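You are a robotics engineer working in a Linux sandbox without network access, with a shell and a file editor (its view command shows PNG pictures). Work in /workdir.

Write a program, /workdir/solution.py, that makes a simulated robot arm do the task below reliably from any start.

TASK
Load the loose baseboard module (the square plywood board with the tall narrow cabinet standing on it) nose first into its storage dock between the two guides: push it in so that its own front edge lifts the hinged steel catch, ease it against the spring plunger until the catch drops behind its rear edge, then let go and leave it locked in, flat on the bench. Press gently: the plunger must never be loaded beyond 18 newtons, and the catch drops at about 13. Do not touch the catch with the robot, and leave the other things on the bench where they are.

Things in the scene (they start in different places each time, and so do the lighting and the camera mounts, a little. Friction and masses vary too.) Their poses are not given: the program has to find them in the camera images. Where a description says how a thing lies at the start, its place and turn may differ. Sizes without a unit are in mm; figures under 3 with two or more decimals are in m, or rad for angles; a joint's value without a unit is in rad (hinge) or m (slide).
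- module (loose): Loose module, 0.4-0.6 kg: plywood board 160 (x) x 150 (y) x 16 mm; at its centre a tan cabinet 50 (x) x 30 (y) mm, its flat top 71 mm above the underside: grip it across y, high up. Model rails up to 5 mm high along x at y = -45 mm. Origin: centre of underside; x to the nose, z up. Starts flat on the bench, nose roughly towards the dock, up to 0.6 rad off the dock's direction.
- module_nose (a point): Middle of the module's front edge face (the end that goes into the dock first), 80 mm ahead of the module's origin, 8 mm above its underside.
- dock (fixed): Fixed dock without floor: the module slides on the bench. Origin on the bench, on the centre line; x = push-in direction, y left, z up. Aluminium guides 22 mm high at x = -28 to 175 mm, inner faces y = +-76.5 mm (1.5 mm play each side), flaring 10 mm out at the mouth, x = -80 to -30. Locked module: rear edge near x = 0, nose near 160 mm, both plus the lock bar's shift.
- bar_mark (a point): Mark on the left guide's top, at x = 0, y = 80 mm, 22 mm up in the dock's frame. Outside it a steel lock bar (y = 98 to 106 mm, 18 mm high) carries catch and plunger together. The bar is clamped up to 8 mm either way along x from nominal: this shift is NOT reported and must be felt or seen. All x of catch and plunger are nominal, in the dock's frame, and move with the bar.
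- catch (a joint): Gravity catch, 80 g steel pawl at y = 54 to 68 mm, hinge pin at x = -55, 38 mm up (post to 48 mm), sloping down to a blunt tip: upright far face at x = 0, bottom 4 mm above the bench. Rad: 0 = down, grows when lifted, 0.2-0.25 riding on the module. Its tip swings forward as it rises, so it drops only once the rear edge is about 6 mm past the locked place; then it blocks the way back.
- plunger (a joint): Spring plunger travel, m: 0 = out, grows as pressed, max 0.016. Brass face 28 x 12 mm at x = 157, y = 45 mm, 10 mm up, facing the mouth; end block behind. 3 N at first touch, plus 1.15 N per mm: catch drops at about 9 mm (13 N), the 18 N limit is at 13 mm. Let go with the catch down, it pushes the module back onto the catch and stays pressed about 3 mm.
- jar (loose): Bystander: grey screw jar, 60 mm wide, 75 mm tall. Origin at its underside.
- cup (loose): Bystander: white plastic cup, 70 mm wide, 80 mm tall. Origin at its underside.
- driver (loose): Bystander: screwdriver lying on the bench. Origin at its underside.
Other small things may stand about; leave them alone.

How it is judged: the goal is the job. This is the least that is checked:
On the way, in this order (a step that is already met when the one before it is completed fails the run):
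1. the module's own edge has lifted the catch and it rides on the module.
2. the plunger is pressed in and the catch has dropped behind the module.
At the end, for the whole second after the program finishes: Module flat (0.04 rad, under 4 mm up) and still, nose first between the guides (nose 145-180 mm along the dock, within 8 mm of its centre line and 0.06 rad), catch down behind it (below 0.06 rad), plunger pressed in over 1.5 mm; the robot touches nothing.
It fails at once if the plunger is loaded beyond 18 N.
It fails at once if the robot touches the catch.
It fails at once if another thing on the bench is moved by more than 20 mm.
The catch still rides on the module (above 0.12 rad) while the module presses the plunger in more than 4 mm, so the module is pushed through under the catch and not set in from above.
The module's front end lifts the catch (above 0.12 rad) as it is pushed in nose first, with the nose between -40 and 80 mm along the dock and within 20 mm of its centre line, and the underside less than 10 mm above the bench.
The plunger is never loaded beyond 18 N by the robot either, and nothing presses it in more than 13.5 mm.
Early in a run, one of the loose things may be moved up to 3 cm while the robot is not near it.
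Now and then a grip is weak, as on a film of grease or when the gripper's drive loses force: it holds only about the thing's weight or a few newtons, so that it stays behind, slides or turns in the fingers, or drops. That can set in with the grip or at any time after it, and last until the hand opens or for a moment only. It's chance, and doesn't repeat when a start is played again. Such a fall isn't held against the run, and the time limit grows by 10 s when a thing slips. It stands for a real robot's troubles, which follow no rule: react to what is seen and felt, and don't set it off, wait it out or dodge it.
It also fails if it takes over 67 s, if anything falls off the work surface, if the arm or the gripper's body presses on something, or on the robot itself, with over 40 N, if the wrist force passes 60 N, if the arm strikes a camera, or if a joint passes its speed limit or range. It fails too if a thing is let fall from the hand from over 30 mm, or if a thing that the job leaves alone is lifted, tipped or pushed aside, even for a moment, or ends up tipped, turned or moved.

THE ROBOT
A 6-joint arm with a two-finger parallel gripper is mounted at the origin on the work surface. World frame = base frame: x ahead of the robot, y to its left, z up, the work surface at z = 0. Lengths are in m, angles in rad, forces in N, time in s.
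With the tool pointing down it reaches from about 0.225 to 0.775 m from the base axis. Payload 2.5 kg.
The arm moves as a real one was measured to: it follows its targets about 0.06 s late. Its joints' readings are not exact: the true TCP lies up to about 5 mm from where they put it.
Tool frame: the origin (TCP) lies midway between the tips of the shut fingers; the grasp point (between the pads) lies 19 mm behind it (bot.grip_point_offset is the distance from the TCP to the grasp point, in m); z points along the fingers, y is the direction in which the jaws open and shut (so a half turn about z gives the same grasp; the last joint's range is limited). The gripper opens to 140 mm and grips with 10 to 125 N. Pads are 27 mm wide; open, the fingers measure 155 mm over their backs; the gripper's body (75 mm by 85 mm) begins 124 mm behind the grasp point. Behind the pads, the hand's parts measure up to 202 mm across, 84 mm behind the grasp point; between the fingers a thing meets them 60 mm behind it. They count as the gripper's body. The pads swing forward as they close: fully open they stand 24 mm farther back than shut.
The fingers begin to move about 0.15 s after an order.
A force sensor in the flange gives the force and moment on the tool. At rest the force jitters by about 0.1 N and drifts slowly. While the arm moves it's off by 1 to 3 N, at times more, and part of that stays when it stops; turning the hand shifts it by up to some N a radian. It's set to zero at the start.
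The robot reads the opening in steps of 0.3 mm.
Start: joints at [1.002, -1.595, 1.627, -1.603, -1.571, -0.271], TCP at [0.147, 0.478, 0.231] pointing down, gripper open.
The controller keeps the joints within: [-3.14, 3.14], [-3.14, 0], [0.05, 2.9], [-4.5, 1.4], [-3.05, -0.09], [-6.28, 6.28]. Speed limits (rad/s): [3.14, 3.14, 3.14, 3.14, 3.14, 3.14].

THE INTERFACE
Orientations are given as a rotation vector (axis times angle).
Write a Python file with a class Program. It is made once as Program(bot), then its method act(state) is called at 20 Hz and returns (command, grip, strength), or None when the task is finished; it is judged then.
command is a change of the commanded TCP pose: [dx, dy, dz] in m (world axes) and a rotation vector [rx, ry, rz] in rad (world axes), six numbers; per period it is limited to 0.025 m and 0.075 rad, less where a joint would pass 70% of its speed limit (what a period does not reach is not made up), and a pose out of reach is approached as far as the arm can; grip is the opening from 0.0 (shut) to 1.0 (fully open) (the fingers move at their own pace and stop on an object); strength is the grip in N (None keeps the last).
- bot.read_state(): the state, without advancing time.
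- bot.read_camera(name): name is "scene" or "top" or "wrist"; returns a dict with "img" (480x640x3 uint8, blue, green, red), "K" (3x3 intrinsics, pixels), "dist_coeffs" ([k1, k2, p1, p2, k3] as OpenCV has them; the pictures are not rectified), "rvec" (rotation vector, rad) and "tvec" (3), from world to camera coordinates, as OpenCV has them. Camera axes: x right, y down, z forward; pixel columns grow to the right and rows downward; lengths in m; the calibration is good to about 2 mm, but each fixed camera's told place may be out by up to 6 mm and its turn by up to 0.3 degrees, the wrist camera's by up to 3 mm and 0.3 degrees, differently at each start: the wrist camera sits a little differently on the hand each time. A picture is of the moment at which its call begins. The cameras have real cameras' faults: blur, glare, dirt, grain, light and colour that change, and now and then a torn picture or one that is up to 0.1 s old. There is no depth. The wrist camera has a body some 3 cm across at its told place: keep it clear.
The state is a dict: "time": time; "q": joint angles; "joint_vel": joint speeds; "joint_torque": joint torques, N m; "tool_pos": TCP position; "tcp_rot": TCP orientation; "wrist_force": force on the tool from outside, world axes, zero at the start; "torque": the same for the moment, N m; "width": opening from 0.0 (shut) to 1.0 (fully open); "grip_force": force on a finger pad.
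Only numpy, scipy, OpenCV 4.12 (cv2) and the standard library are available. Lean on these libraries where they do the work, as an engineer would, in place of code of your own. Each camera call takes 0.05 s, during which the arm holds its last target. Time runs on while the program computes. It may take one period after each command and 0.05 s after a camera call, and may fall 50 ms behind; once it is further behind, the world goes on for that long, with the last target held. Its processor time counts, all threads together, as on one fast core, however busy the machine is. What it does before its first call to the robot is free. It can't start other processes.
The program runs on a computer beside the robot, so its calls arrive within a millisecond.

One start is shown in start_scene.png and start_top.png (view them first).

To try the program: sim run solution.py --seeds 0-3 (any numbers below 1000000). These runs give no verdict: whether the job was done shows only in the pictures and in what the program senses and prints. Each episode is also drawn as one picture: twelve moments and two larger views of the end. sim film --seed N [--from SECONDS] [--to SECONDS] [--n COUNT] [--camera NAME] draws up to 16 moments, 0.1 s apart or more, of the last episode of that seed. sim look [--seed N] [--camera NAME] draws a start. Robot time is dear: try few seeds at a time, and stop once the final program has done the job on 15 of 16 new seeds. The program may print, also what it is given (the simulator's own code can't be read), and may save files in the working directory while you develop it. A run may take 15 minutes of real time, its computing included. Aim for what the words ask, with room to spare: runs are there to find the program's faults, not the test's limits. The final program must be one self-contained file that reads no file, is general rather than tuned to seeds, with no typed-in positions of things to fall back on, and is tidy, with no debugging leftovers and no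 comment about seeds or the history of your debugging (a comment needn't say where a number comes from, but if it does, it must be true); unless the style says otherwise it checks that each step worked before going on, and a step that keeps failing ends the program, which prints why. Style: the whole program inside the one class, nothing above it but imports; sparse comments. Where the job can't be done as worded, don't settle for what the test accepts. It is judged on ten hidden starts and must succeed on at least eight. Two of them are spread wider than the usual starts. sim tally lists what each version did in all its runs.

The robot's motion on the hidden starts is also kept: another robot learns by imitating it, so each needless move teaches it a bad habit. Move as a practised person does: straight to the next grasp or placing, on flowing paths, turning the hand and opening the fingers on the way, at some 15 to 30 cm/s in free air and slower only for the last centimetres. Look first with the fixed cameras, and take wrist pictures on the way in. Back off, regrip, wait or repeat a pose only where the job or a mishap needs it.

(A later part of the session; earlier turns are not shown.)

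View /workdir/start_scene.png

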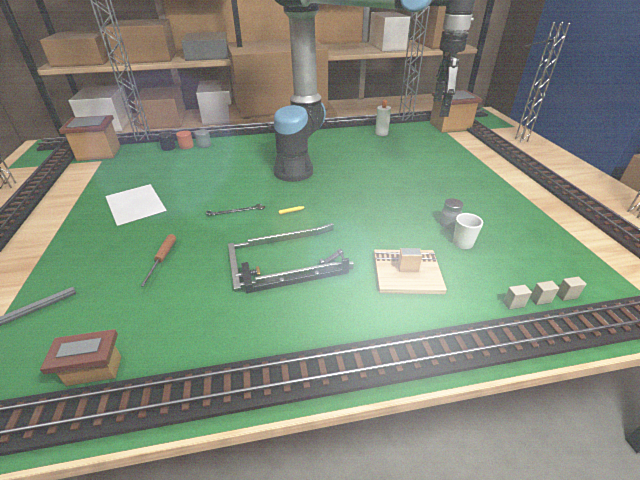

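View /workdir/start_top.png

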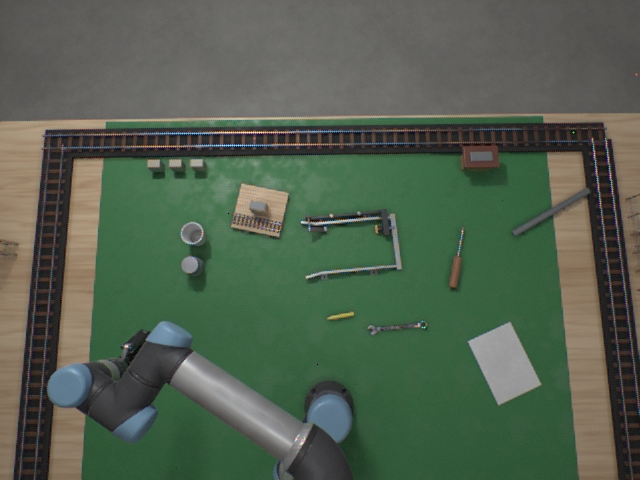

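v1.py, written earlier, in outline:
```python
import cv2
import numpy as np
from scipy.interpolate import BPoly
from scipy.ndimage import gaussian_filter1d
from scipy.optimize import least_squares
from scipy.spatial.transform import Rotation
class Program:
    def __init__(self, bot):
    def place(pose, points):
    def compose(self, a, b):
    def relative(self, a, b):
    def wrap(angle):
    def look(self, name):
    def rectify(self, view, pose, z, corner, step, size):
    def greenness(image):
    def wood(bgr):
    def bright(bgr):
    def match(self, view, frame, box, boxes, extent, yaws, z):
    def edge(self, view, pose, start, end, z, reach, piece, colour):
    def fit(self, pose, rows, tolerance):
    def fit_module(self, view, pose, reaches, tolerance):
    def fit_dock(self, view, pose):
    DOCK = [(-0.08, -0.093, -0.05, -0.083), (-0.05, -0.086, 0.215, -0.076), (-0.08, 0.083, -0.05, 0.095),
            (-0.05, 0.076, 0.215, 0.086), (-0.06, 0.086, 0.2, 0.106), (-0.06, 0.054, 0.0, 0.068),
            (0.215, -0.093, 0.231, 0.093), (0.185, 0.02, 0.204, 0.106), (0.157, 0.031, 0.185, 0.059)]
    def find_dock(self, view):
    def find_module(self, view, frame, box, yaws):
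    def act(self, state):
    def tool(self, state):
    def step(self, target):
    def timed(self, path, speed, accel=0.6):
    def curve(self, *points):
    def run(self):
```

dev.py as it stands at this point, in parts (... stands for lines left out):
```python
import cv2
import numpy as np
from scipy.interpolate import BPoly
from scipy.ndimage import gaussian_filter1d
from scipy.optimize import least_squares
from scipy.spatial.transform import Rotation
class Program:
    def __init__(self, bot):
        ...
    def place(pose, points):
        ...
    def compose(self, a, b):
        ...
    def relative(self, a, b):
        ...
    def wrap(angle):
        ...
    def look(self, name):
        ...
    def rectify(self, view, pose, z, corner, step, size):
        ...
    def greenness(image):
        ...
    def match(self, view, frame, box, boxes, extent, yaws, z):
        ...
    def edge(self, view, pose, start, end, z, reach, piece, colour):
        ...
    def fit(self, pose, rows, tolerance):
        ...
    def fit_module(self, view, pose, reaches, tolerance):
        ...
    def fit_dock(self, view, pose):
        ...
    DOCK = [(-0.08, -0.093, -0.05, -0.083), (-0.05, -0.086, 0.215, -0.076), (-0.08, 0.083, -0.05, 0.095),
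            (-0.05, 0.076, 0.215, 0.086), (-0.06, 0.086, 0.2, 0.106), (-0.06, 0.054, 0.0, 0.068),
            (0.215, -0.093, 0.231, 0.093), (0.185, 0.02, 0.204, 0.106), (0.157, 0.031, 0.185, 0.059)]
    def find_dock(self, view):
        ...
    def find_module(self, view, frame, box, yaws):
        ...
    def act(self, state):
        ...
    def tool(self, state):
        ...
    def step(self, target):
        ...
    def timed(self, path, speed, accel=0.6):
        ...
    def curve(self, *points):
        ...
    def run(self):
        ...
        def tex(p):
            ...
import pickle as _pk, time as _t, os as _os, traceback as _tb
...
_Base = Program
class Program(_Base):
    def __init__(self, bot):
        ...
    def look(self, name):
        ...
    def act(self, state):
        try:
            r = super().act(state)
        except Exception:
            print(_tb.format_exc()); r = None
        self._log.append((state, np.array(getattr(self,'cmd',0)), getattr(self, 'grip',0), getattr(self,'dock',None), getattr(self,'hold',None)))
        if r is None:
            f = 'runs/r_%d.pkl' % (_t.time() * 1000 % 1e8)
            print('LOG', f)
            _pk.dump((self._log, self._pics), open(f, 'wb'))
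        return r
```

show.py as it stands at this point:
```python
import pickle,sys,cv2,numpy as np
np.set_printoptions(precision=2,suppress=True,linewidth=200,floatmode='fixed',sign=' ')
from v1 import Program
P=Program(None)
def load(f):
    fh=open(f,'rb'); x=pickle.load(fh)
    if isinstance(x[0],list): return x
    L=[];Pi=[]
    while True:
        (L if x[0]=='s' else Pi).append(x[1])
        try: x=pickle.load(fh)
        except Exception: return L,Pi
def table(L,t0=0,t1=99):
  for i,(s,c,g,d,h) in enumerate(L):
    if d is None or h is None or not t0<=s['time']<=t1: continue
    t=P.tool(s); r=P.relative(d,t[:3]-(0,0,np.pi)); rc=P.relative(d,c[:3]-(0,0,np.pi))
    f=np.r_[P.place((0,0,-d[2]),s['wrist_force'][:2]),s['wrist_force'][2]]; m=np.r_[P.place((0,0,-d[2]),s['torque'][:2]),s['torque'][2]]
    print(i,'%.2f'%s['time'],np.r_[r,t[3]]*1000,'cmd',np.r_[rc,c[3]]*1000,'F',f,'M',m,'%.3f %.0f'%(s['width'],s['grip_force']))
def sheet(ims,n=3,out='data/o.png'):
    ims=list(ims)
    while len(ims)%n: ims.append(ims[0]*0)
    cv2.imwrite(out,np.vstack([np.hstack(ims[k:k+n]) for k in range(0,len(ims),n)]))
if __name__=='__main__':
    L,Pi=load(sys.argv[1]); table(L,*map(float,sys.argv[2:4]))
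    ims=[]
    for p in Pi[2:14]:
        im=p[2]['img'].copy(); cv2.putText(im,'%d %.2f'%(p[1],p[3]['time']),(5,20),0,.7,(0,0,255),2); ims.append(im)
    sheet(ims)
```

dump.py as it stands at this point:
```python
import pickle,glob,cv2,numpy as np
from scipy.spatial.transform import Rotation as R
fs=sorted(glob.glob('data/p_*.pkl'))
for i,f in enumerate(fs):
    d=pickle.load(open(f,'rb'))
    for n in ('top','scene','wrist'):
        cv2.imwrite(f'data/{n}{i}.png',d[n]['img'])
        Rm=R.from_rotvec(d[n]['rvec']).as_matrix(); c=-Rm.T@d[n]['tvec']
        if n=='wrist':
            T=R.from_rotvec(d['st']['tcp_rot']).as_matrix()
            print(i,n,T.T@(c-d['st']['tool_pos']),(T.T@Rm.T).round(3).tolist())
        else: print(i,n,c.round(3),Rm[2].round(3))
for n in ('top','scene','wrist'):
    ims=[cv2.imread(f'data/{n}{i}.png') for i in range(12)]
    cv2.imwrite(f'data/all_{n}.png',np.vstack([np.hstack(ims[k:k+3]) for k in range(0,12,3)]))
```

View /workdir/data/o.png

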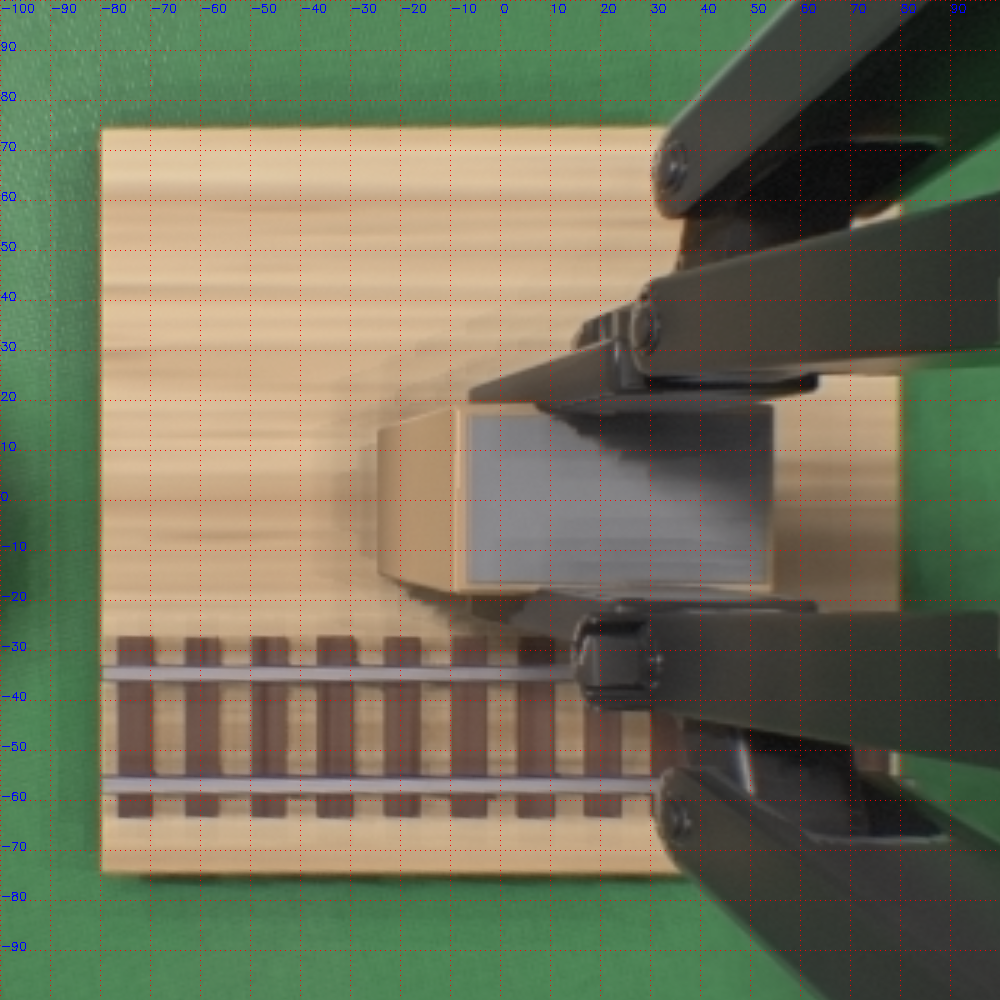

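```bash
cd /workdir; cat > solution.py <<'E'
from itertools import product

import cv2
import numpy as np
from scipy.interpolate import BPoly
from scipy.ndimage import gaussian_filter1d, map_coordinates
from scipy.optimize import least_squares
from scipy.spatial.transform import Rotation


class Program:
    """Loads the module into its dock. Poses on the bench are (x, y, yaw); the hand's is (x, y, yaw, z)."""

    BOARD = (-0.08, -0.075, 0.08, 0.075)
    DOCK = [(-0.08, -0.093, -0.05, -0.083), (-0.05, -0.086, 0.215, -0.076), (-0.08, 0.083, -0.05, 0.095),
            (-0.05, 0.076, 0.215, 0.086), (-0.06, 0.086, 0.2, 0.106), (-0.06, 0.054, 0.0, 0.068),
            (0.215, -0.093, 0.231, 0.093), (0.185, 0.02, 0.204, 0.106), (0.157, 0.031, 0.185, 0.059)]
    GRASP_Z = 0.036
    LIFT = 0.005
    OPEN = 0.45
    STRENGTH = 100
    ENTRY = -0.175  # module's origin along the dock, lined up before the mouth
    NEAR = 0.06  # the same, just short of the plunger whatever the bar's shift
    CELL = 0.004
    FLOOR = (-0.7, -0.45)
    FLOOR_SIZE = (190, 225)

    class Mishap(Exception):
        """A step did not work and is worth another try."""

    class Stop(Exception):
        """The job cannot go on."""

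    def __init__(self, bot):
        cv2.setNumThreads(1)
        self.bot = bot
        self.grip = self.OPEN
        self.forces = []
        self.job = self.run()

    def act(self, state):
        self.state = state
        self.forces.append(state["wrist_force"])
        try:
            return next(self.job, None)
        except self.Stop as reason:
            print("Stopped:", reason)
            return None

    # The job

    def run(self):
        self.target = self.hand(self.state)
        self.survey()
        yield from self.approach()
        for _ in range(5):
            try:
                yield from self.grasp()
                yield from self.deliver()
                yield from self.latch()
                yield from self.let_go()
                print("The module is locked in its dock.")
                return
            except self.Mishap as reason:
                print("Trying again:", reason)
                yield from self.reach_again()
        yield from self.rise(0.1)
        raise self.Stop("the module would not go in after five grasps")

    def survey(self):
        """Finds dock and module from above, in two pictures that agree."""
        last = None
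        for _ in range(12):
            top = self.look("top")
            dock = self.find_dock(top, last and last[0])
            module = None if dock is None else self.find_loose_module(top, dock)
            found = None if module is None else np.array([dock, module])
            if found is not None and last and (np.abs(found - last) < (0.003, 0.003, 0.02)).all():
                self.dock, self.module = (found + last) / 2
                scene = self.look("scene")
                before = self.find_module(scene, self.module, 0.03, [0])
                if before is not None:
                    self.first = {"view": top, "dock": self.dock, "module": self.module, "in scene": before}
                    self.floor = None
                    return
            last = None if found is None else list(found)
        raise self.Stop("dock and module cannot both be made out")

    def grasp_pose(self):
        return np.r_[self.module[:2], self.target[2] + self.wrap(self.module[2] + np.pi - self.target[2]), self.GRASP_Z]

    def approach(self):
        """Comes down over the cabinet, correcting from wrist pictures on the way."""
        goal = self.grasp_pose()
        up = np.array([0, 0, 0, min(0.17, self.target[3] - goal[3])])
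        over = np.r_[0.55 * self.target[:3] + 0.45 * goal[:3], self.target[3]]
        path = self.curve(self.target, over, goal + up, goal + up / 2, goal)
        ticks = self.timed(path, np.interp(path[:, 3], (0.04, 0.09, 0.16), (0.08, 0.14, 0.28)))
        shift, index, pace = np.zeros(4), 0.0, 1.0
        sightings, looks, since, sure = 0, 0, 9, False
        while index < len(ticks) - 1:
            height = ticks[int(index), 3]
            if height < 0.17 and since >= 4 and (not sure or 0.105 < height < 0.125):
                looks, since = looks + 1, 0
                if looks > 14:
                    raise self.Stop("the wrist camera cannot make out the module")
                seen = self.sight(self.look("wrist"))
                if seen is not None:
                    sure = sightings > 0 and np.hypot(*(seen - self.module)[:2]) < 0.006
                    self.module, sightings = seen, sightings + 1
            since += 1
            error = self.grasp_pose() - goal - shift
            shift += np.clip(0.3 * error, -0.005, 0.005) * (1, 1, 0, 0) + (0, 0, 0.3 * error[2], 0)
            wait = 0.08 < height < 0.1 and (not sure or np.hypot(*error[:2]) > 0.006)
            pace = np.clip(pace + (-0.5 if wait else 0.25), 0, 1)
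            index += pace
            yield self.step(self.sample(ticks, index) + shift)

    def grasp(self):
        self.grip = 0.0
        yield self.step(self.target)
        if self.floor is None:
            self.take_stock()
        self.unloaded = self.force(1)[2]
        self.route = self.plan()
        for _ in range(30):
            yield self.step(self.target)
            if self.state["grip_force"] > 0.7 * self.STRENGTH:
                break
        if not self.gripping():
            raise self.Mishap("the fingers did not close on the cabinet")
        for _ in range(4):
            view = self.look("wrist")
            seen = self.fit_module(view, self.module, (0.006, 0.003))
            if seen is not None:
                self.module, self.hold = seen, self.relative(seen, view["hand"])
                self.rest = self.target[3]
                return
        raise self.Mishap("the module is not seen in the hand")

    def take_stock(self):
        """Ties the dock to the arm's own frame by way of the module, and maps what stands on the bench."""
        for _ in range(5):
            wrist, scene, top = (self.look(name) for name in ("wrist", "scene", "top"))
            seen = self.fit_module(wrist, self.module, (0.006, 0.003))
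            in_scene = self.find_module(scene, self.module, 0.03, [0])
            if seen is None or in_scene is None:
                continue
            nudge = (in_scene - self.first["in scene"])[:2]
            offset = np.r_[(seen - self.first["module"])[:2] - nudge * (np.hypot(*nudge) > 0.0025), 0]
            if np.hypot(*offset[:2]) < 0.025:
                self.module, self.dock = seen, self.first["dock"] + offset
                dock_in_scene = self.dock + (in_scene - seen) * (1, 1, 0)
                self.map_floor([(wrist, self.dock), (scene, dock_in_scene), (top, self.first["dock"])])
                return
        raise self.Stop("the cameras disagree about where the module is")

    def deliver(self):
        """Carries the module to the mouth and slides it in to just short of the plunger."""
        start = self.relative(self.dock, self.module)
        if start[0] > self.NEAR - 0.005:
            self.at = np.r_[start, 0]
            return
        path = self.route + np.outer(np.linspace(1, 0, len(self.route)) ** 2, np.r_[start, 0] - self.route[0])
        inside = np.interp(path[:, 0], (-0.2, -0.16, -0.105, -0.07, 0.03, self.NEAR), (0.25, 0.07, 0.07, 0.13, 0.13, 0.04))
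        lined_up = np.hypot(path[:, 1], 0.15 * path[:, 2]) < 0.02
        ticks = self.timed(path, np.where(lined_up, inside, 0.25), final=0.04)
        marks = [x for x in (-0.185, -0.125, -0.105, -0.075, -0.03, 0.015) if x > min(path[:, 0])]
        aim, bias, sink, since = self.dock.copy(), None, 0.0, 0
        for self.at in ticks:
            x, since = self.at[0], since + 1
            entering = abs(self.at[1]) < 0.005 and x > self.ENTRY - 0.02
            due = entering and marks and x > marks[0]
            light = self.at[3] >= self.LIFT and since > 6 and self.force(3)[2] > self.unloaded - 2
            if due or light or not self.gripping():
                view, since = self.look("wrist"), 0
                self.check_hold(view)
                if due:
                    marks = [mark for mark in marks if mark > x]
                    aim = self.fit_guides(view, aim)
            if bias is None and entering and x > self.ENTRY + 0.005 and len(self.forces) > 3:
                bias = self.force(3)
            if bias is not None:
                push = self.force(1) - bias
                if push[0] < -12 or abs(push[1]) > 25:
                    yield from self.back_off(aim, sink)
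                    raise self.Mishap("the module catches on the way in")
                give = np.r_[self.place((0, 0, aim[2]), (0, 0.0001 * (push[1] - np.clip(push[1], -3, 3)))), 0]
                aim, self.dock = aim + give, self.dock + give
                if self.at[3] < 0.001 or push[2] > 3:
                    sink = np.clip(sink + 0.00005 * (push[2] - 2.5), -0.003, 0.006)
            self.dock = self.dock + 0.4 * (aim - self.dock)
            yield self.carry(self.at + (0, 0, 0, sink))
        self.at = self.at + (0, 0, 0, sink)

    def back_off(self, aim, sink):
        self.at = np.r_[self.relative(self.dock, self.module_in_hand(self.hand(self.state))), self.at[3] + sink]
        for at in self.timed(np.linspace(self.at, self.at - (0.02, 0, 0, 0), 10), 0.08):
            yield self.carry(at)
        self.module = self.module_in_hand(self.target)

    def latch(self):
        F = []
        for i in range(90):
            F.append(-self.force(1)[0])
            if i > 10 and np.mean(F[-2:]) - np.mean(F[4:10]) > 15: break
            if i % 2 == 0: self.look('wrist')
            self.at = self.at + (.0006, 0, 0, 0)
            yield self.carry(self.at)
        for i in range(6): yield self.step(self.target)
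        self.look('wrist')
        for i in range(11):
            self.at = self.at - (.0008, 0, 0, 0)
            yield self.carry(self.at)
        self.look('wrist')

    def let_go(self):
        self.grip = self.OPEN
        for i in range(8): yield self.step(self.target)
        self.look('wrist')
        yield from self.rise(0.1)
        self.look('wrist')

    def reach_again(self):
        raise self.Stop('todo')
        yield

    # Motion

    def hand(self, state):
        axes = Rotation.from_rotvec(state["tcp_rot"]).as_matrix()
        return np.r_[state["tool_pos"][:2], np.arctan2(axes[1, 0], axes[0, 0]), state["tool_pos"][2]]

    def step(self, target):
        dx, dy, turn, dz = np.asarray(target) - self.target
        move = np.array([dx, dy, dz])
        move *= min(1, 0.02 / max(np.linalg.norm(move), 1e-9))
        turn = np.clip(self.wrap(turn), -0.06, 0.06)
        self.target = self.target + (move[0], move[1], turn, move[2])
        return np.r_[move, 0, 0, turn], self.grip, self.STRENGTH

    def carry(self, at):
        """The step that puts the held module at (x, y, yaw, height) in the dock's frame."""
        return self.step(np.r_[self.compose(self.compose(self.dock, at), self.hold), self.rest + at[3]])

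    def rise(self, height):
        for target in self.timed(np.linspace(self.target, np.r_[self.target[:3], height], 20), 0.2):
            yield self.step(target)

    @staticmethod
    def curve(*points, count=100):
        return BPoly(np.array(points)[:, None], [0, 1])(np.linspace(0, 1, count))

    @staticmethod
    def timed(path, speed, final=0.0, accel=0.6):
        """The path at 20 Hz, within the given speeds and easing through its ends and bends."""
        moves = np.diff(path, axis=0) * (1, 1, 0.18, 1)
        lengths = np.linalg.norm(moves, axis=1) + 1e-9
        bends = np.linalg.norm(np.diff(moves / lengths[:, None], axis=0), axis=1) / lengths[1:]
        limit = np.minimum(np.square(speed), np.r_[0, np.maximum(accel / (bends + 1e-6), 4e-4), final ** 2])
        s = np.r_[0, np.cumsum(lengths)]
        v = np.sqrt((limit + 2 * accel * np.abs(s[:, None] - s)).min(1))
        t = np.r_[0, np.cumsum(2 * lengths / (v[1:] + v[:-1]))]
        return np.column_stack([np.interp(np.arange(0.05, t[-1] + 0.05, 0.05), t, axis) for axis in path.T])

    @staticmethod
    def sample(ticks, index):
        return np.array([np.interp(index, np.arange(len(ticks)), axis) for axis in ticks.T])

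    def plan(self):
        """The module's way in the dock's frame: low over the bench if there is room, else over the top."""
        start, entry = self.relative(self.dock, self.module), np.array([self.ENTRY, 0, 0])
        if start[0] > self.ENTRY and abs(start[1]) + 0.08 * abs(start[2]) < 0.006:
            path = np.linspace(np.r_[start, 0], (self.NEAR, 0, 0, 0), 100)
            path[:, 1:3] *= np.exp(-np.abs(path[:, :1] - start[0]) / 0.015)
            return path
        distance = np.hypot(*(entry - start)[:2])
        leads = [(entry - start)[:2] / 3] + [r * np.array([np.cos(a), np.sin(a)]) for r in (0.05, 0.12) for a in np.arange(12) * np.pi / 6]
        u = np.linspace(0, 1, 100)
        paths = np.array([
            np.c_[self.curve(start[:2], start[:2] + lead, entry[:2] - (run_up, 0), entry[:2]),
                  start[2] * (1 + np.cos(np.pi * np.clip((u - first) / (last - first), 0, 1))) / 2]
            for lead, run_up, (first, last) in product(leads, (0.025 + distance / 8, 0.1), ((0, 0.9), (0.35, 0.95), (0, 0.55)))])
        corners = self.corners(self.BOARD)
        outline = np.linspace(corners, np.roll(corners, -1, 0), 7, endpoint=False).reshape(-1, 2) @ (1, 1j)
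        few = paths[:, ::3, :, None]
        points = few[:, :, 0] + 1j * few[:, :, 1] + np.exp(1j * few[:, :, 2]) * outline
        cells = [(points.imag - self.FLOOR[1]) / self.CELL, (points.real - self.FLOOR[0]) / self.CELL]
        room = map_coordinates(self.floor, cells, order=1, mode="nearest").min(2)
        length = np.linalg.norm(np.diff(paths[..., :2], axis=1), axis=2).sum(1)
        cost = length + 2 * np.square(np.maximum(0, 1 - room / 0.025)).mean(1) + 0.002 * (np.arange(len(paths)) > 0)
        clear = room.min(1) >= min(0.008, max(room[0, 0] - 0.002, 0.001))
        if clear.any():
            path = paths[np.where(clear, cost, np.inf).argmin()]
            gone = np.r_[0, np.cumsum(np.linalg.norm(np.diff(path[:, :2], axis=0), axis=1))]
            path = np.c_[path, self.LIFT * np.minimum(1, gone / 0.008)]
        else:
            high = 0.105
            stops = [np.r_[start, 0], np.r_[start, high], np.r_[entry, high], np.r_[entry, self.LIFT]]
            path = np.vstack([np.linspace(a, b, 40) for a, b in zip(stops, stops[1:])])
            path = np.vstack([stops[0], gaussian_filter1d(path, 2, axis=0, mode="nearest"), stops[-1]])
        x = np.linspace(self.ENTRY, self.NEAR, 100)[1:]
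        return np.vstack([path, np.c_[x, 0 * x, 0 * x, np.interp(x, (-0.16, -0.09), (self.LIFT, 0.0005))]])

    # Feel

    def force(self, count):
        """Mean of the last readings, in the dock's axes."""
        mean = np.mean(self.forces[-count:], axis=0)
        return np.r_[self.place((0, 0, -self.dock[2]), mean[:2]), mean[2]]

    def gripping(self):
        return 0.15 < self.state["width"] < 0.25

    def module_in_hand(self, hand):
        return self.compose(hand, self.relative(self.hold, np.zeros(3)))

    def check_hold(self, view):
        expected = self.module_in_hand(view["hand"])
        seen = self.fit_rear(view, expected)
        slip = None if seen is None else self.relative(expected, seen)
        if seen is not None:
            self.module = seen
        print('slip', slip)
        if not self.gripping() or slip is not None and (abs(slip[0]) > 0.004 or abs(slip[2]) > 0.03):
            raise self.Mishap("the module slips in the fingers")
        return seen

    # Plane geometry

    @staticmethod
    def wrap(angle):
        return (angle + np.pi) % (2 * np.pi) - np.pi

    @staticmethod
    def place(pose, points):
        c, s = np.cos(pose[2]), np.sin(pose[2])
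        return np.asarray(points, float) @ np.array([[c, s], [-s, c]]) + pose[:2]

    def compose(self, a, b):
        return np.r_[self.place(a, b[:2]), a[2] + b[2]]

    def relative(self, a, b):
        return np.r_[self.place((0, 0, -a[2]), np.subtract(b[:2], a[:2])), self.wrap(b[2] - a[2])]

    @staticmethod
    def corners(box, margin=0.0):
        x0, y0, x1, y1 = np.add(box, (-margin, -margin, margin, margin))
        return np.array([(x0, y0), (x1, y0), (x1, y1), (x0, y1)])

    # Sight

    def look(self, name):
        hand = self.hand(self.bot.read_state())
        view = dict(self.bot.read_camera(name), name=name, hand=hand)
        view["R"] = Rotation.from_rotvec(view["rvec"]).as_matrix()
        view["eye"] = -view["R"].T @ view["tvec"]
        return view

    def rectify(self, view, pose, z, corner, step, size):
        """The plane at height z on a grid in the frame of pose, and which of its cells the camera sees."""
        origin = self.place(pose, corner)
        c, s = np.cos(pose[2]), np.sin(pose[2])
        plane = np.array([[c * step[0], -s * step[1], origin[0]], [s * step[0], c * step[1], origin[1]], [0, 0, z]])
        rays = view["R"] @ plane + np.outer(view["tvec"], [0, 0, 1])
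        u, v = cv2.initUndistortRectifyMap(view["K"], view["dist_coeffs"], None, np.linalg.inv(rays), size, cv2.CV_32FC1)
        image = cv2.remap(view["img"], u, v, cv2.INTER_LINEAR, borderMode=cv2.BORDER_REPLICATE)
        seen = (u > 1) & (u < 638) & (v > 1) & (v < 478)
        if view["name"] == "wrist":
            seen &= v < np.maximum(258, 150 + np.abs(u - 330))  # the fingers hide the rest
        return image.astype(np.float32), seen

    def solid(self, view, pose, z, corner, step, size):
        """From 0 where the green mat shows to 1 where something covers it; 0.5 where the camera cannot tell."""
        image, seen = self.rectify(view, pose, z, corner, (step, step), size)
        b, g, r = cv2.split(cv2.GaussianBlur(image, (0, 0), 0.8))
        green = (g - np.maximum(r, b)) / (g + 10)
        mat = max(np.percentile(green[seen], 75), 0.03) if seen.any() else 1
        return np.where(seen, 1 - np.clip(green / mat, 0, 1), 0.5).astype(np.float32), seen

    def match(self, view, frame, area, boxes, yaws, z):
        """The pose, within an area of the given frame, at which a shape made of boxes fits best."""
        step = 0.005
        n = int(np.hypot(*np.abs(boxes).reshape(-1, 2).max(0)) / step) + 5
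        size = tuple(2 * (int((area[i + 2] - area[i]) / step) + 2 * n + 1) for i in (0, 1))
        solid = cv2.pyrDown(self.solid(view, frame, z, np.array(area[:2]) - n * step, step / 2, size)[0])
        results = []
        for yaw in yaws:
            shape = np.zeros((4 * n + 2, 4 * n + 2), np.float32)
            for box in boxes:
                cv2.fillConvexPoly(shape, np.int32((self.place((0, 0, yaw), self.corners(box)) / step + n) * 32), 1, shift=4)
            shape = cv2.pyrDown(shape)
            shape -= cv2.GaussianBlur(shape, (0, 0), 3)
            _, score, _, cell = cv2.minMaxLoc(cv2.matchTemplate(solid, shape, cv2.TM_CCORR))
            results.append((score, *(np.array(area[:2]) + np.array(cell) * step), yaw))
        return self.compose(frame, max(results)[1:])

    def edge(self, view, pose, start, end, z, reach, piece, green=0.0):
        """Where red less some green falls off to the right of a line: rows of point, normal and offset."""
        start, along = np.array(start), np.subtract(end, start)
        length = np.hypot(*along)
        along /= length
        frame = self.compose(pose, np.r_[start, np.arctan2(along[1], along[0])])
        step = np.linalg.norm(view["eye"] - np.r_[frame[:2], z]) / view["K"][0, 0] / 2
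        count, half = max(1, round(length / piece)), int(reach / step) + 3
        pitch = length / count / 8
        image, seen = self.rectify(view, frame, z, (pitch / 2, half * step), (pitch, -step), (count * 8, 2 * half + 1))
        profile = (image[..., 2] - green * image[..., 1]).reshape(-1, count, 8).mean(2)
        fall = -gaussian_filter1d(profile, 1.5, axis=0, order=1, mode="nearest") * seen.reshape(-1, count, 8).all(2)
        i, j = fall[1:-1].argmax(0) + 1, np.arange(count)
        before, peak, after = fall[i - 1, j], fall[i, j], fall[i + 1, j]
        offset = (i - half + 0.5 * (before - after) / np.minimum(before - 2 * peak + after, -1e-6)) * step
        good = (peak > 1.0) & (peak >= np.maximum(before, after)) & seen[half].reshape(count, 8).all(1)
        points = start + np.outer((j + 0.5) * length / count, along)
        return np.c_[points, np.tile((along[1], -along[0]), (count, 1)), offset][good]

    def fit(self, pose, rows, tolerance, stiffness=(0.02, 0.02, 0.004)):
        """The pose, allowing for some error in width, that best explains edge offsets, and the rows that agree."""
        x, y, nx, ny, offset = rows.T
        design = np.vstack([np.c_[nx, ny, x * ny - y * nx, ny * np.sign(y)], np.diag([*stiffness, 0.3])]) / tolerance
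        wanted = np.r_[offset, np.zeros(4)] / tolerance
        shift = np.zeros(4)
        for loss in ("soft_l1", "cauchy"):
            shift = least_squares(lambda p: design @ p - wanted, shift, lambda p: design.copy(), loss=loss,
                                  x_scale=(0.001, 0.001, 0.01, 0.001), ftol=1e-3).x
        return self.compose(pose, shift), rows[np.abs(design @ shift - wanted)[:-4] < 2]

    def find_dock(self, view, pose):
        if pose is None:
            boxes = np.subtract(self.DOCK, (0.075, 0, 0.075, 0))
            pose = self.match(view, np.zeros(3), (0.2, -0.5, 0.78, 0.5), boxes, np.arange(-np.pi, np.pi, 0.105), 0.015)
            pose = self.match(view, pose, (-0.015, -0.015, 0.016, 0.016), boxes, np.linspace(-0.08, 0.08, 9), 0.015)
            pose = self.compose(pose, (-0.075, 0, 0))
        bars = [((-0.005, 0.0805), (0.125, 0.0805), 0.022, 0.004), ((-0.005, -0.0805), (0.125, -0.0805), 0.022, 0.004),
                ((-0.078, -0.0901), (-0.034, -0.0813), 0.022, 0.004), ((0.223, -0.07), (0.223, 0.01), 0.012, 0.008)]
        for reach in (0.009, 0.004):
            rows = []
            for a, b, z, half in bars:
                side = np.array([b[1] - a[1], a[0] - b[0]])
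                side *= half / np.hypot(*side)
                rows += [self.edge(view, pose, a + side, b + side, z, reach, 0.015),
                         self.edge(view, pose, b - side, a - side, z, reach, 0.015)]
            pose, agreed = self.fit(pose, np.vstack(rows), 0.001)
        return pose if len(agreed) >= 26 else None

    def fit_guides(self, view, dock):
        """The dock's centre line, from the outer edges of the guides beside the module."""
        lines = [((-0.079, 0.0943), (-0.033, 0.0851)), ((-0.005, 0.0845), (0.125, 0.0845))]
        pose = dock
        for reach in (0.007, 0.0025):
            rows = [self.edge(view, pose, (a[0], -a[1]), (b[0], -b[1]), 0.022, reach, 0.006) for a, b in lines]
            rows += [self.edge(view, pose, b, a, 0.022, reach, 0.006) for a, b in lines]
            pose, agreed = self.fit(pose, np.vstack(rows), 0.0005, (1, 0.02, 0.05))
        print('guides', self.at[0].round(3), self.relative(dock, pose) * 1000, np.sum(agreed[:, 1] > 0), np.sum(agreed[:, 1] < 0), len(np.vstack(rows)))
        return pose if min(np.sum(agreed[:, 1] > 0), np.sum(agreed[:, 1] < 0)) >= 2 else dock

    def find_loose_module(self, view, dock):
        """The board is nearly square: the sleepers of its rails tell which edge is the nose."""
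        def sleepers(pose):
            strip = self.rectify(view, pose, 0.018, (-0.07, -0.057), (0.002, 0.002), (70, 12))[0]
            return np.abs(np.diff(strip[..., 2].mean(0))).mean()

        pose = self.match(view, dock, (-0.62, -0.35, -0.12, 0.35), [self.BOARD], np.arange(-0.75, 0.8, 0.075), 0.008)
        turns = [pose + (0, 0, quarter * np.pi / 2) for quarter in (-1, 0, 1)]
        pose = max((turn for turn in turns if abs(self.relative(dock, turn)[2]) < 1.4), key=sleepers)
        return self.fit_module(view, pose, (0.012, 0.005))

    def find_module(self, view, near, span, yaws):
        pose = self.match(view, near, (-span, -span, span, span), [self.BOARD], yaws, 0.008)
        return self.fit_module(view, pose, (0.01, 0.004))

    def docked(self, pose):
        return self.relative(self.dock, pose)[0] > -0.11

    def sight(self, view):
        if self.docked(self.module):
            return self.fit_rear(view, self.module)
        return self.find_module(view, self.module, 0.06, np.linspace(-0.3, 0.3, 7))

    def fit_module(self, view, pose, reaches):
        if view["name"] == "wrist" and self.docked(pose):
            return self.fit_rear(view, pose)
        corners = self.corners(self.BOARD)
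        for reach in reaches:
            eye = self.relative(pose, view["eye"])[:2]
            rows = []
            for a, b in zip(corners, np.roll(corners, -1, 0)):
                middle = (a + b) / 2
                z = 0.0 if (eye - middle) @ middle > 0 else 0.016
                rows.append(self.edge(view, pose, 0.96 * a + 0.04 * b, 0.04 * a + 0.96 * b, z, reach, 0.012, 0.7))
            pose, agreed = self.fit(pose, np.vstack(rows), 0.0006 if view["name"] == "wrist" else 0.0012)
        ends, sides = np.count_nonzero(agreed[:, 2:4], axis=0)
        return pose if ends >= 6 and sides >= 8 else None

    def fit_rear(self, view, pose):
        """The module's pose along its length and its turn, from its rear edge alone."""
        rows = self.edge(view, pose, (-0.09, 0.048), (-0.09, -0.024), 0.016, 0.04, 0.008, 0.7)
        if len(rows) < 5:
            return None
        pose = self.compose(pose, (-0.01 - np.median(rows[:, 4]), 0, 0))
        rows = [self.edge(view, pose, (-0.08, a), (-0.08, b), 0.016, 0.003, 0.008, 0.7) for a, b in ((0.048, -0.024), (-0.065, -0.072))]
        pose, agreed = self.fit(pose, np.vstack(rows), 0.0004)
        return pose if len(agreed) >= 6 else None

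    def map_floor(self, views):
        """Distance to the nearest obstacle, in the dock's frame. Things may have been nudged since the first look."""
        def fill(grid, pose, box, margin, value):
            cells = (self.place(pose, self.corners(box, margin)) - self.FLOOR) / self.CELL
            cv2.fillConvexPoly(grid, np.int32(cells * 16), value, shift=4)

        def covered(view, dock):
            solid, seen = self.solid(view, dock, 0.0, self.FLOOR, self.CELL, self.FLOOR_SIZE)
            return np.uint8((solid > 0.5) | ~seen)

        things = covered(self.first["view"], self.first["dock"])
        fill(things, self.relative(self.first["dock"], self.first["module"]), self.BOARD, 0.012, 0)
        fill(things, np.zeros(3), (-0.08, -0.1, 0.24, 0.11), 0.015, 0)
        things = cv2.morphologyEx(things, cv2.MORPH_OPEN, np.ones((2, 2)))
        things = cv2.dilate(things, cv2.getStructuringElement(cv2.MORPH_ELLIPSE, (17, 17)))
        for view, dock in views:
            things &= covered(view, dock)
        fill(things, self.relative(self.dock, self.module), self.BOARD, 0.006, 0)
        fill(things, np.zeros(3), (-0.08, -0.1, 0.24, 0.11), 0.015, 0)
        things = cv2.morphologyEx(things, cv2.MORPH_OPEN, np.ones((2, 2)))
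        for box in self.DOCK:
            fill(things, np.zeros(3), box, 0.0, 1)
        self.floor = self.CELL * cv2.distanceTransform(1 - things, cv2.DIST_L2, cv2.DIST_MASK_PRECISE)
E
cat > wrap.txt <<'E'


import pickle as _pk, time as _t, os as _os, traceback as _tb
np.set_printoptions(precision=4, suppress=True, linewidth=200)
_Base = Program
class Program(_Base):
    def __init__(self, bot):
        self._n = 0; self._name = 'runs/r_%d.pkl' % (_t.time() * 1e5 % 1e10)
        self._f = open(self._name, 'wb'); print('LOG', self._name)
        super().__init__(bot)
    def _put(self, *x):
        _pk.dump(x, self._f); self._f.flush()
    def look(self, name):
        v = super().look(name)
        self._put('p', (name, self._n, v, self.state, getattr(self,'dock',None), getattr(self,'hold',None), getattr(self,'module',None)))
        return v
    def plan(self):
        r = super().plan()
        self._put('p', ('plan', self._n, dict(floor=self.floor, route=r), self.state, self.dock, None, self.module))
        return r
    def act(self, state):
        try:
            r = super().act(state)
        except Exception:
            print(_tb.format_exc()); r = None
        self._put('s', (state, np.array(self.target), self.grip, getattr(self,'dock',None), getattr(self,'hold',None)))
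        self._n += 1
        return r
E
python3 - <<'E'
s=open('show.py').read()
s=s.replace('from v1 import','from solution import').replace('P.tool(','P.hand(').replace("for p in Pi[2:14]:","for p in [p for p in Pi if p[0]=='wrist'][int(sys.argv[4]) if len(sys.argv)>4 else 0:][:12]:")
open('show.py','w').write(s)
E
cat > t4.py <<'E'
from show import *
import glob,time
np.set_printoptions(precision=4)
class B:
    def read_camera(s,n): return dict(s.d[n])
    def read_state(s): return s.d['st']
P.bot=b=B(); ims=[]
def drawplan(floor,route):
    im=cv2.cvtColor(cv2.resize(np.uint8(np.clip(floor*3000,0,120)+100*(floor>0)),None,fx=2,fy=2),8)
    for p in route[::12]:
        cv2.polylines(im,[np.int32((P.place(p,P.corners(P.BOARD))-P.FLOOR)/P.CELL*2)],True,(0,0,255) if p[3]<.01 else (255,0,0))
    return im[::-1]
if __name__=='__main__':
  for i,f in enumerate(sorted(glob.glob('data/p_*.pkl'))):
    b.d=pickle.load(open(f,'rb')); t=time.time(); P.survey(); t1=time.time()
    sc=P.look('scene'); P.map_floor([(P.look('top'),P.dock),(sc,P.dock+(P.first['in scene']-P.module)*(1,1,0))]); t2=time.time(); r=P.plan()
    print(i,P.dock,P.relative(P.dock,P.module),t1-t,t2-t1,time.time()-t2); ims.append(drawplan(P.floor,r))
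  sheet(ims,4)
E
python3 t4.py
```

View /workdir/data/o.png

```text
0 [ 0.6128 -0.0377 -1.7631] [-0.3742 -0.1447  0.8857] 0.38661670684814453 0.009688377380371094 0.04282569885253906
1 [ 0.5357 -0.1065 -1.3883] [-0.2976  0.0418 -0.3088] 0.3161590099334717 0.013401508331298828 0.03513646125793457
2 [ 0.5597 -0.1129 -1.5300] [-0.4261 -0.0653 -0.2907] 0.29045557975769043 0.009798526763916016 0.02996230125427246
3 [ 0.5778  0.0126 -1.7339] [-0.2333 -0.1481  0.0525] 0.2959916591644287 0.011042356491088867 0.02968454360961914
4 [ 0.5224 -0.0476 -1.7397] [-0.4008 -0.1095  0.5186] 0.24178719520568848 0.008131742477416992 0.018171072006225586
5 [ 0.4639  0.0242 -1.6572] [-0.2685 -0.0856  0.6386] 0.20062255859375 0.007555246353149414 0.0212860107421875
6 [ 0.4660 -0.0864 -1.6139] [-0.2359  0.0381 -0.2146] 0.21986865997314453 0.007903099060058594 0.022100448608398438
7 [ 0.5662 -0.0204 -1.6800] [-0.3695 -0.0397  0.1764] 0.2501213550567627 0.010719060897827148 0.03317570686340332
8 [ 0.4455 -0.0544 -1.4580] [-0.2270  0.0693 -0.2485] 0.28260087966918945 0.011809825897216797 0.03101634979248047
9 [ 0.4952 -0.1025 -1.4579] [-0.2986  0.1874  0.1223] 0.2784426212310791 0.010801076889038086 0.026422500610351562
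10 [ 0.4163 -0.0629 -1.7526] [-0.3886 -0.0809  0.4883] 0.29747676849365234 0.011386394500732422 0.031954288482666016
11 [ 0.5370 -0.1634 -1.7075] [-0.3362 -0.0466  0.3662] 0.29021668434143066 0.01106119155883789 0.029776573181152344
```

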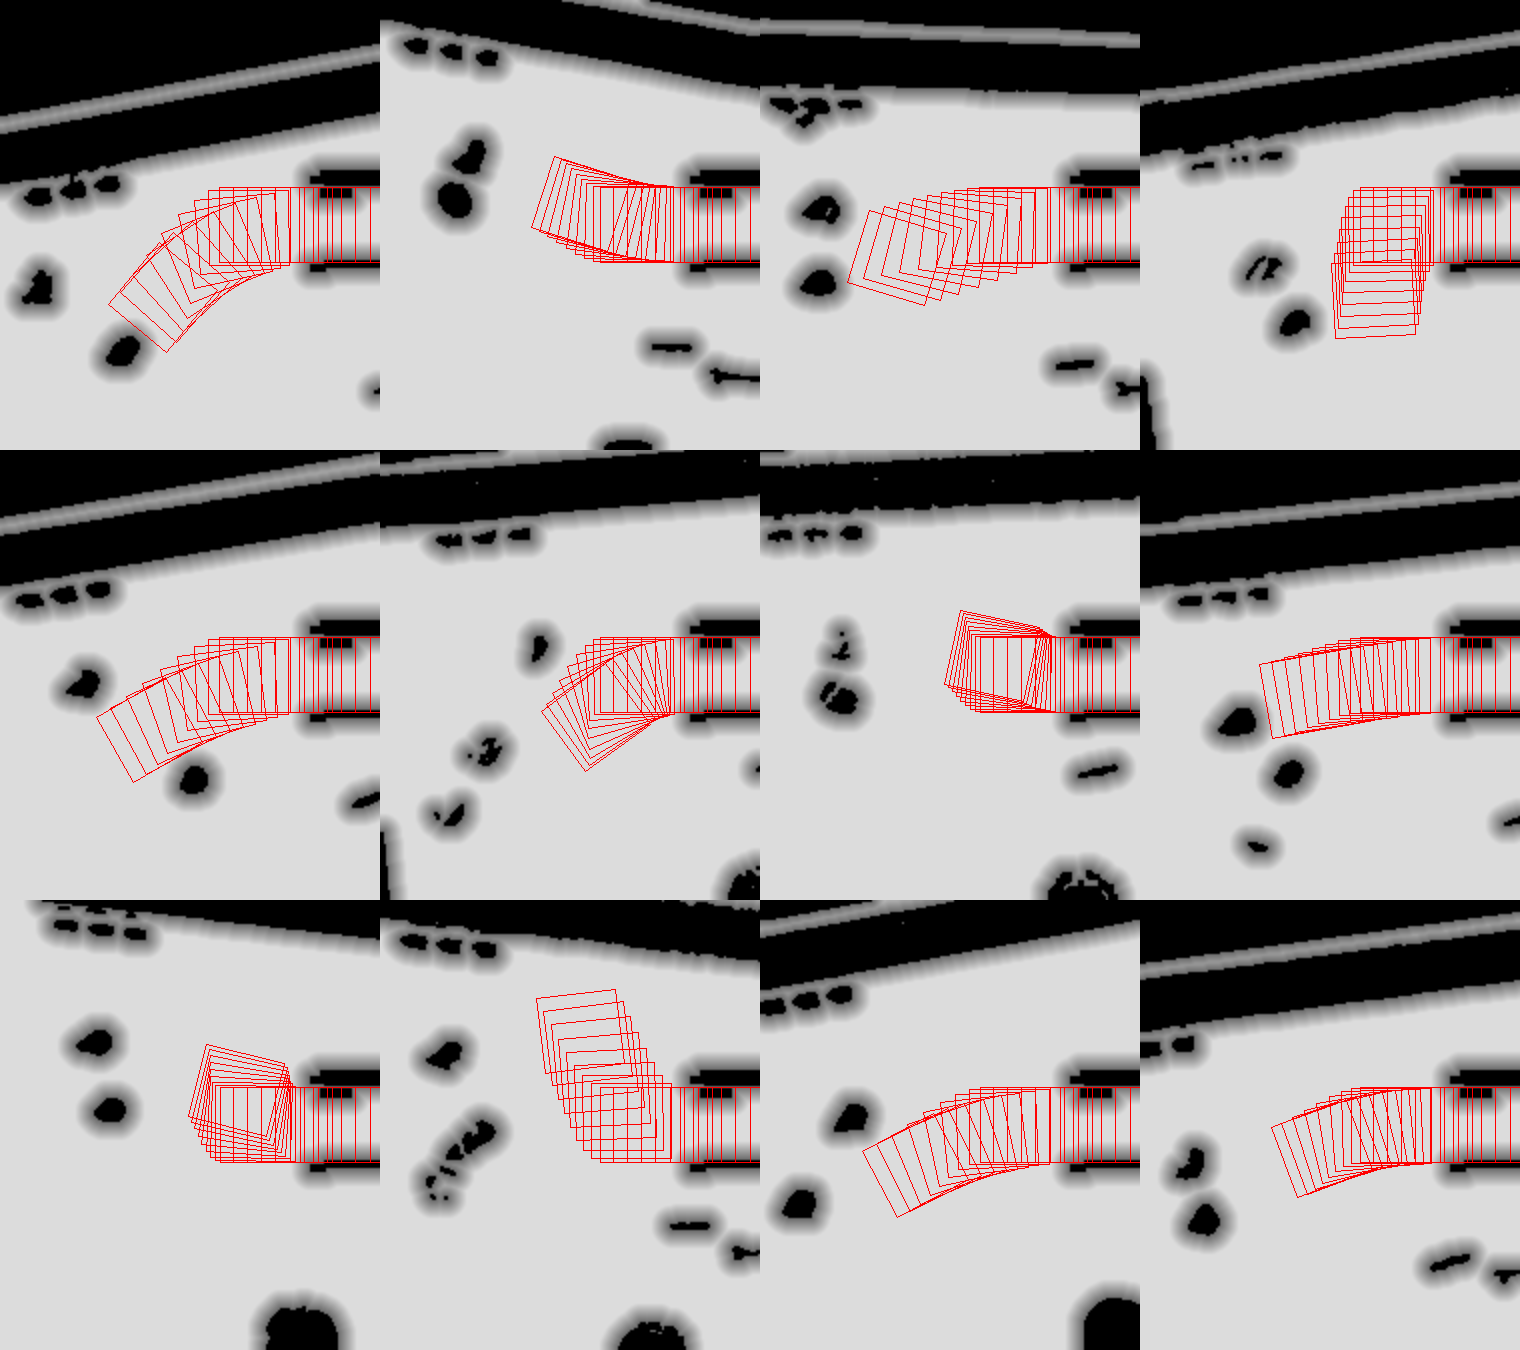

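```bash
cd /workdir; python3 - <<'E'
s=open('solution.py').read()
s=s.replace("""        def covered(view, dock):
            solid, seen = self.solid(view, dock, 0.0, self.FLOOR, self.CELL, self.FLOOR_SIZE)
            return np.uint8((solid > 0.5) | ~seen)

        things = covered(self.first["view"], self.first["dock"])""","""        def covered(view, dock, level=0.25):
            solid = self.solid(view, dock, 0.0, self.FLOOR, self.CELL, self.FLOOR_SIZE)[0]
            return cv2.morphologyEx(np.uint8(solid > level), cv2.MORPH_CLOSE, np.ones((3, 3)))

        things = covered(self.first["view"], self.first["dock"], 0.45)""").replace("np.ones((2, 2)))\n        things = cv2.dilate","np.ones((3, 3)))\n        things = cv2.dilate").replace("np.ones((2, 2))","np.ones((3, 3))")
open('solution.py','w').write(s)
E
python3 t4.py >/dev/null; cp data/o.png data/o2.png; cat solution.py wrap.txt > dev.py; sim run dev.py --seeds 1-3
```

View /workdir/data/o2.png

```text
seed 1: ran (13.79 s, 0.09 s of it while the program computed)
  peaks (forces smoothed over 0.04 s; joint_speed as a share of its limit): {'wrist_N': 21.62, 'joint_speed': 0.38}
  printed:
    LOG runs/r_1796583840.pkl
    slip [-0.     -0.      0.0005]
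    guides -0.178 [0. 0. 0.] 0 0 0
    slip [-0.      0.     -0.0002]
    guides -0.123 [0. 0. 0.] 0 0 0
    slip [-0.     -0.     -0.0001]
    guides -0.102 [0. 0. 0.] 0 0 0
    slip [-0.      0.     -0.0014]
    guides -0.072 [ 0.0186 -0.1491 -0.052 ] 1 2 3
    slip [-0.  0. -0.]
    guides -0.027 [ 0.0164 -0.7722 -5.1722] 8 8 16
    slip [-0.      0.     -0.0011]
    guides 0.019 [ 3.59   -0.0361  1.6158] 10 11 21
    The module is locked in its dock.
seed 2: ran (14.2 s)
  peaks (forces smoothed over 0.04 s; joint_speed as a share of its limit): {'wrist_N': 18.87, 'joint_speed': 0.23}
  printed:
    LOG runs/r_1796617820.pkl
    slip [ 0.0001 -0.     -0.0006]
    guides -0.183 [0. 0. 0.] 0 0 0
    slip [ 0.0001 -0.     -0.0006]
    guides -0.122 [0. 0. 0.] 0 0 0
    slip [ 0.0001  0.     -0.0007]
    guides -0.105 [0. 0. 0.] 0 0 0
    slip [ 0.0001  0.     -0.0012]
    guides -0.071 [-0.0055 -1.1459 -0.2346] 2 2 4
    slip [ 0.0001 -0.     -0.0012]
    guides -0.025 [-0.0091 -0.8147 -6.8721] 7 8 16
    slip [ 0.0001 -0.     -0.0013]
    guides 0.02 [0.7391 0.0345 2.6455] 11 11 22
    The module is locked in its dock.
seed 3: ran (12.4 s)
  peaks (forces smoothed over 0.04 s; joint_speed as a share of its limit): {'wrist_N': 25.75, 'joint_speed': 0.28}
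  printed:
    LOG runs/r_1796586929.pkl
    slip [ 0.    -0.     0.001]
    guides -0.179 [0. 0. 0.] 0 0 0
    slip [-0.     -0.      0.0005]
    guides -0.124 [0. 0. 0.] 0 0 0
    slip [-0.      0.      0.0006]
    guides -0.103 [0. 0. 0.] 0 0 0
    slip [ 0.0003  0.     -0.0014]
    guides -0.074 [ 0.0194 -1.1087  0.0611] 1 2 3
    slip [ 0.0002  0.     -0.002 ]
    guides -0.028 [ 0.0163 -1.962  -8.1703] 8 8 16
    slip [ 0.0002  0.     -0.0015]
    guides 0.017 [ 0.3387 -0.3541 -1.1467] 11 11 22
    The module is locked in its dock.
seed 1 drawn, picture: /workdir/pics/film_19_1.png
seed 2 drawn, picture: /workdir/pics/film_19_2.png
seed 3 drawn, picture: /workdir/pics/film_19_3.png
3 run
```

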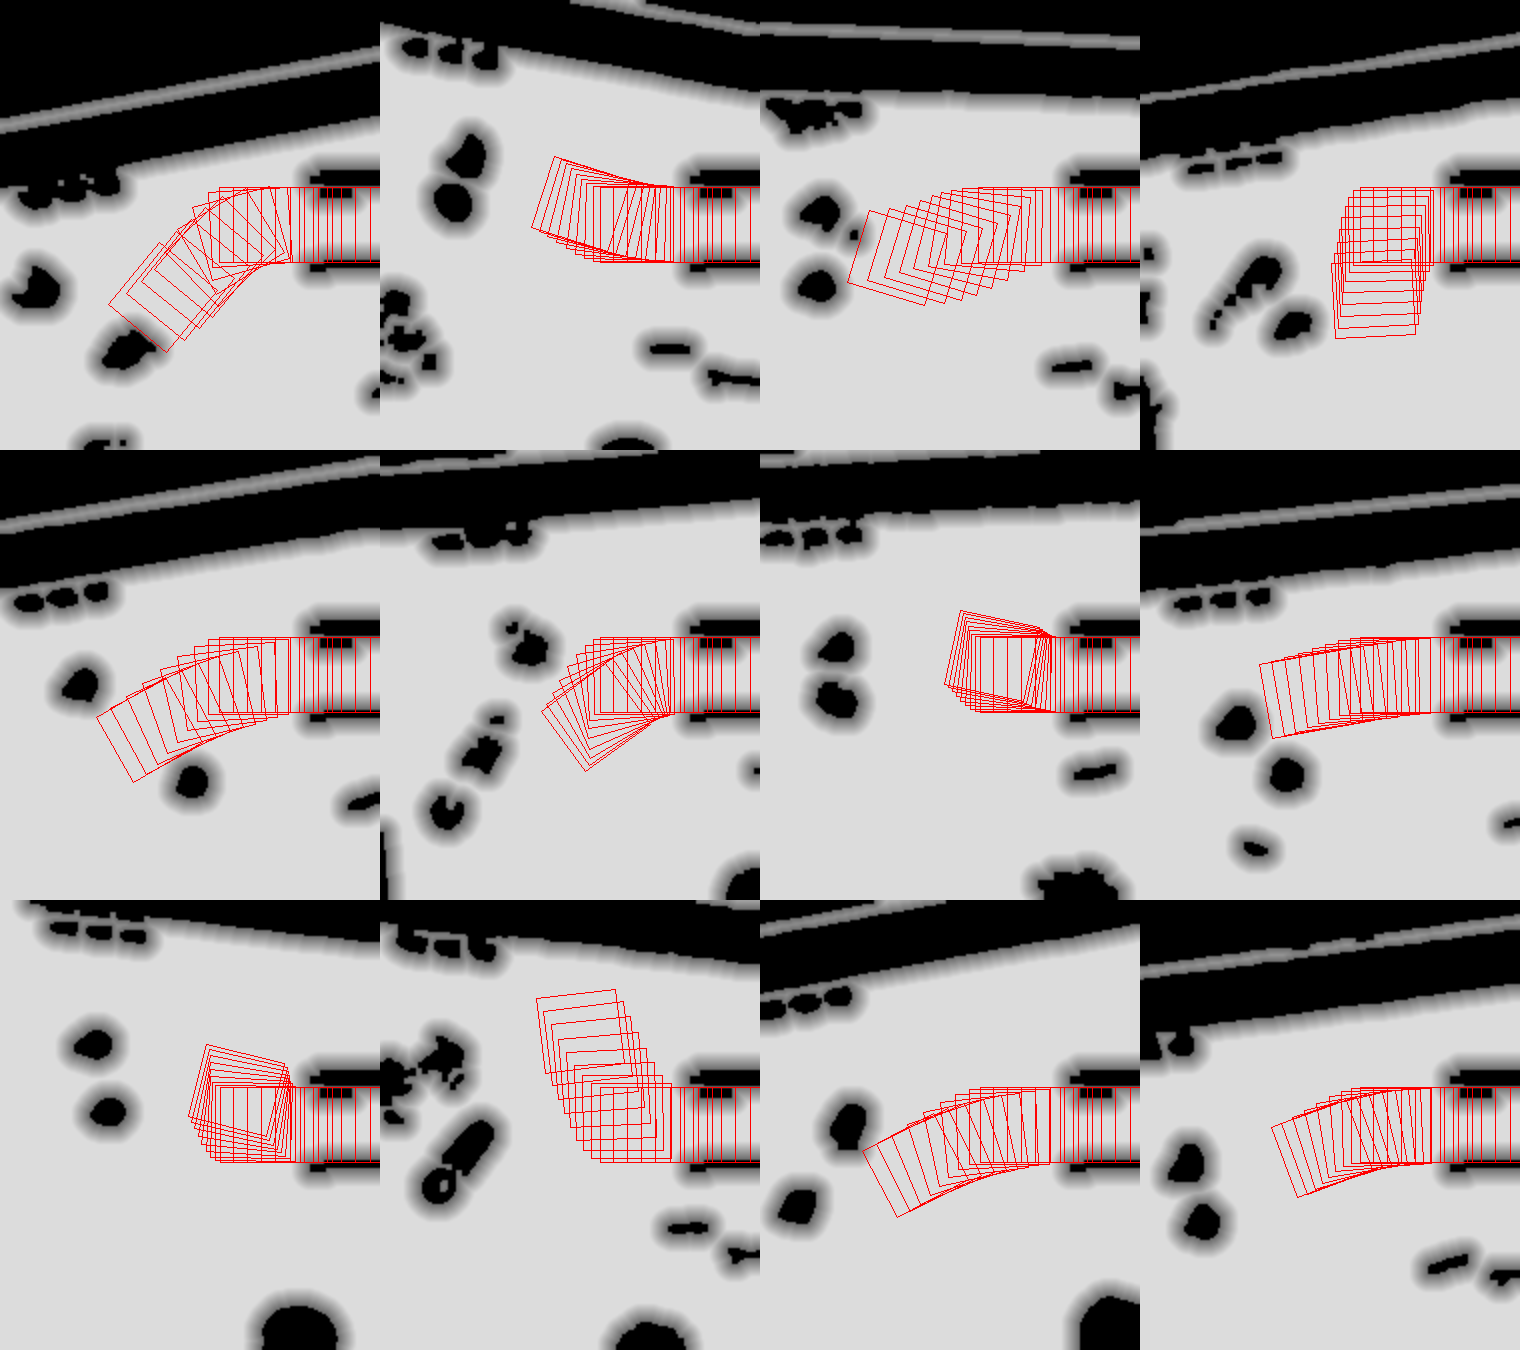

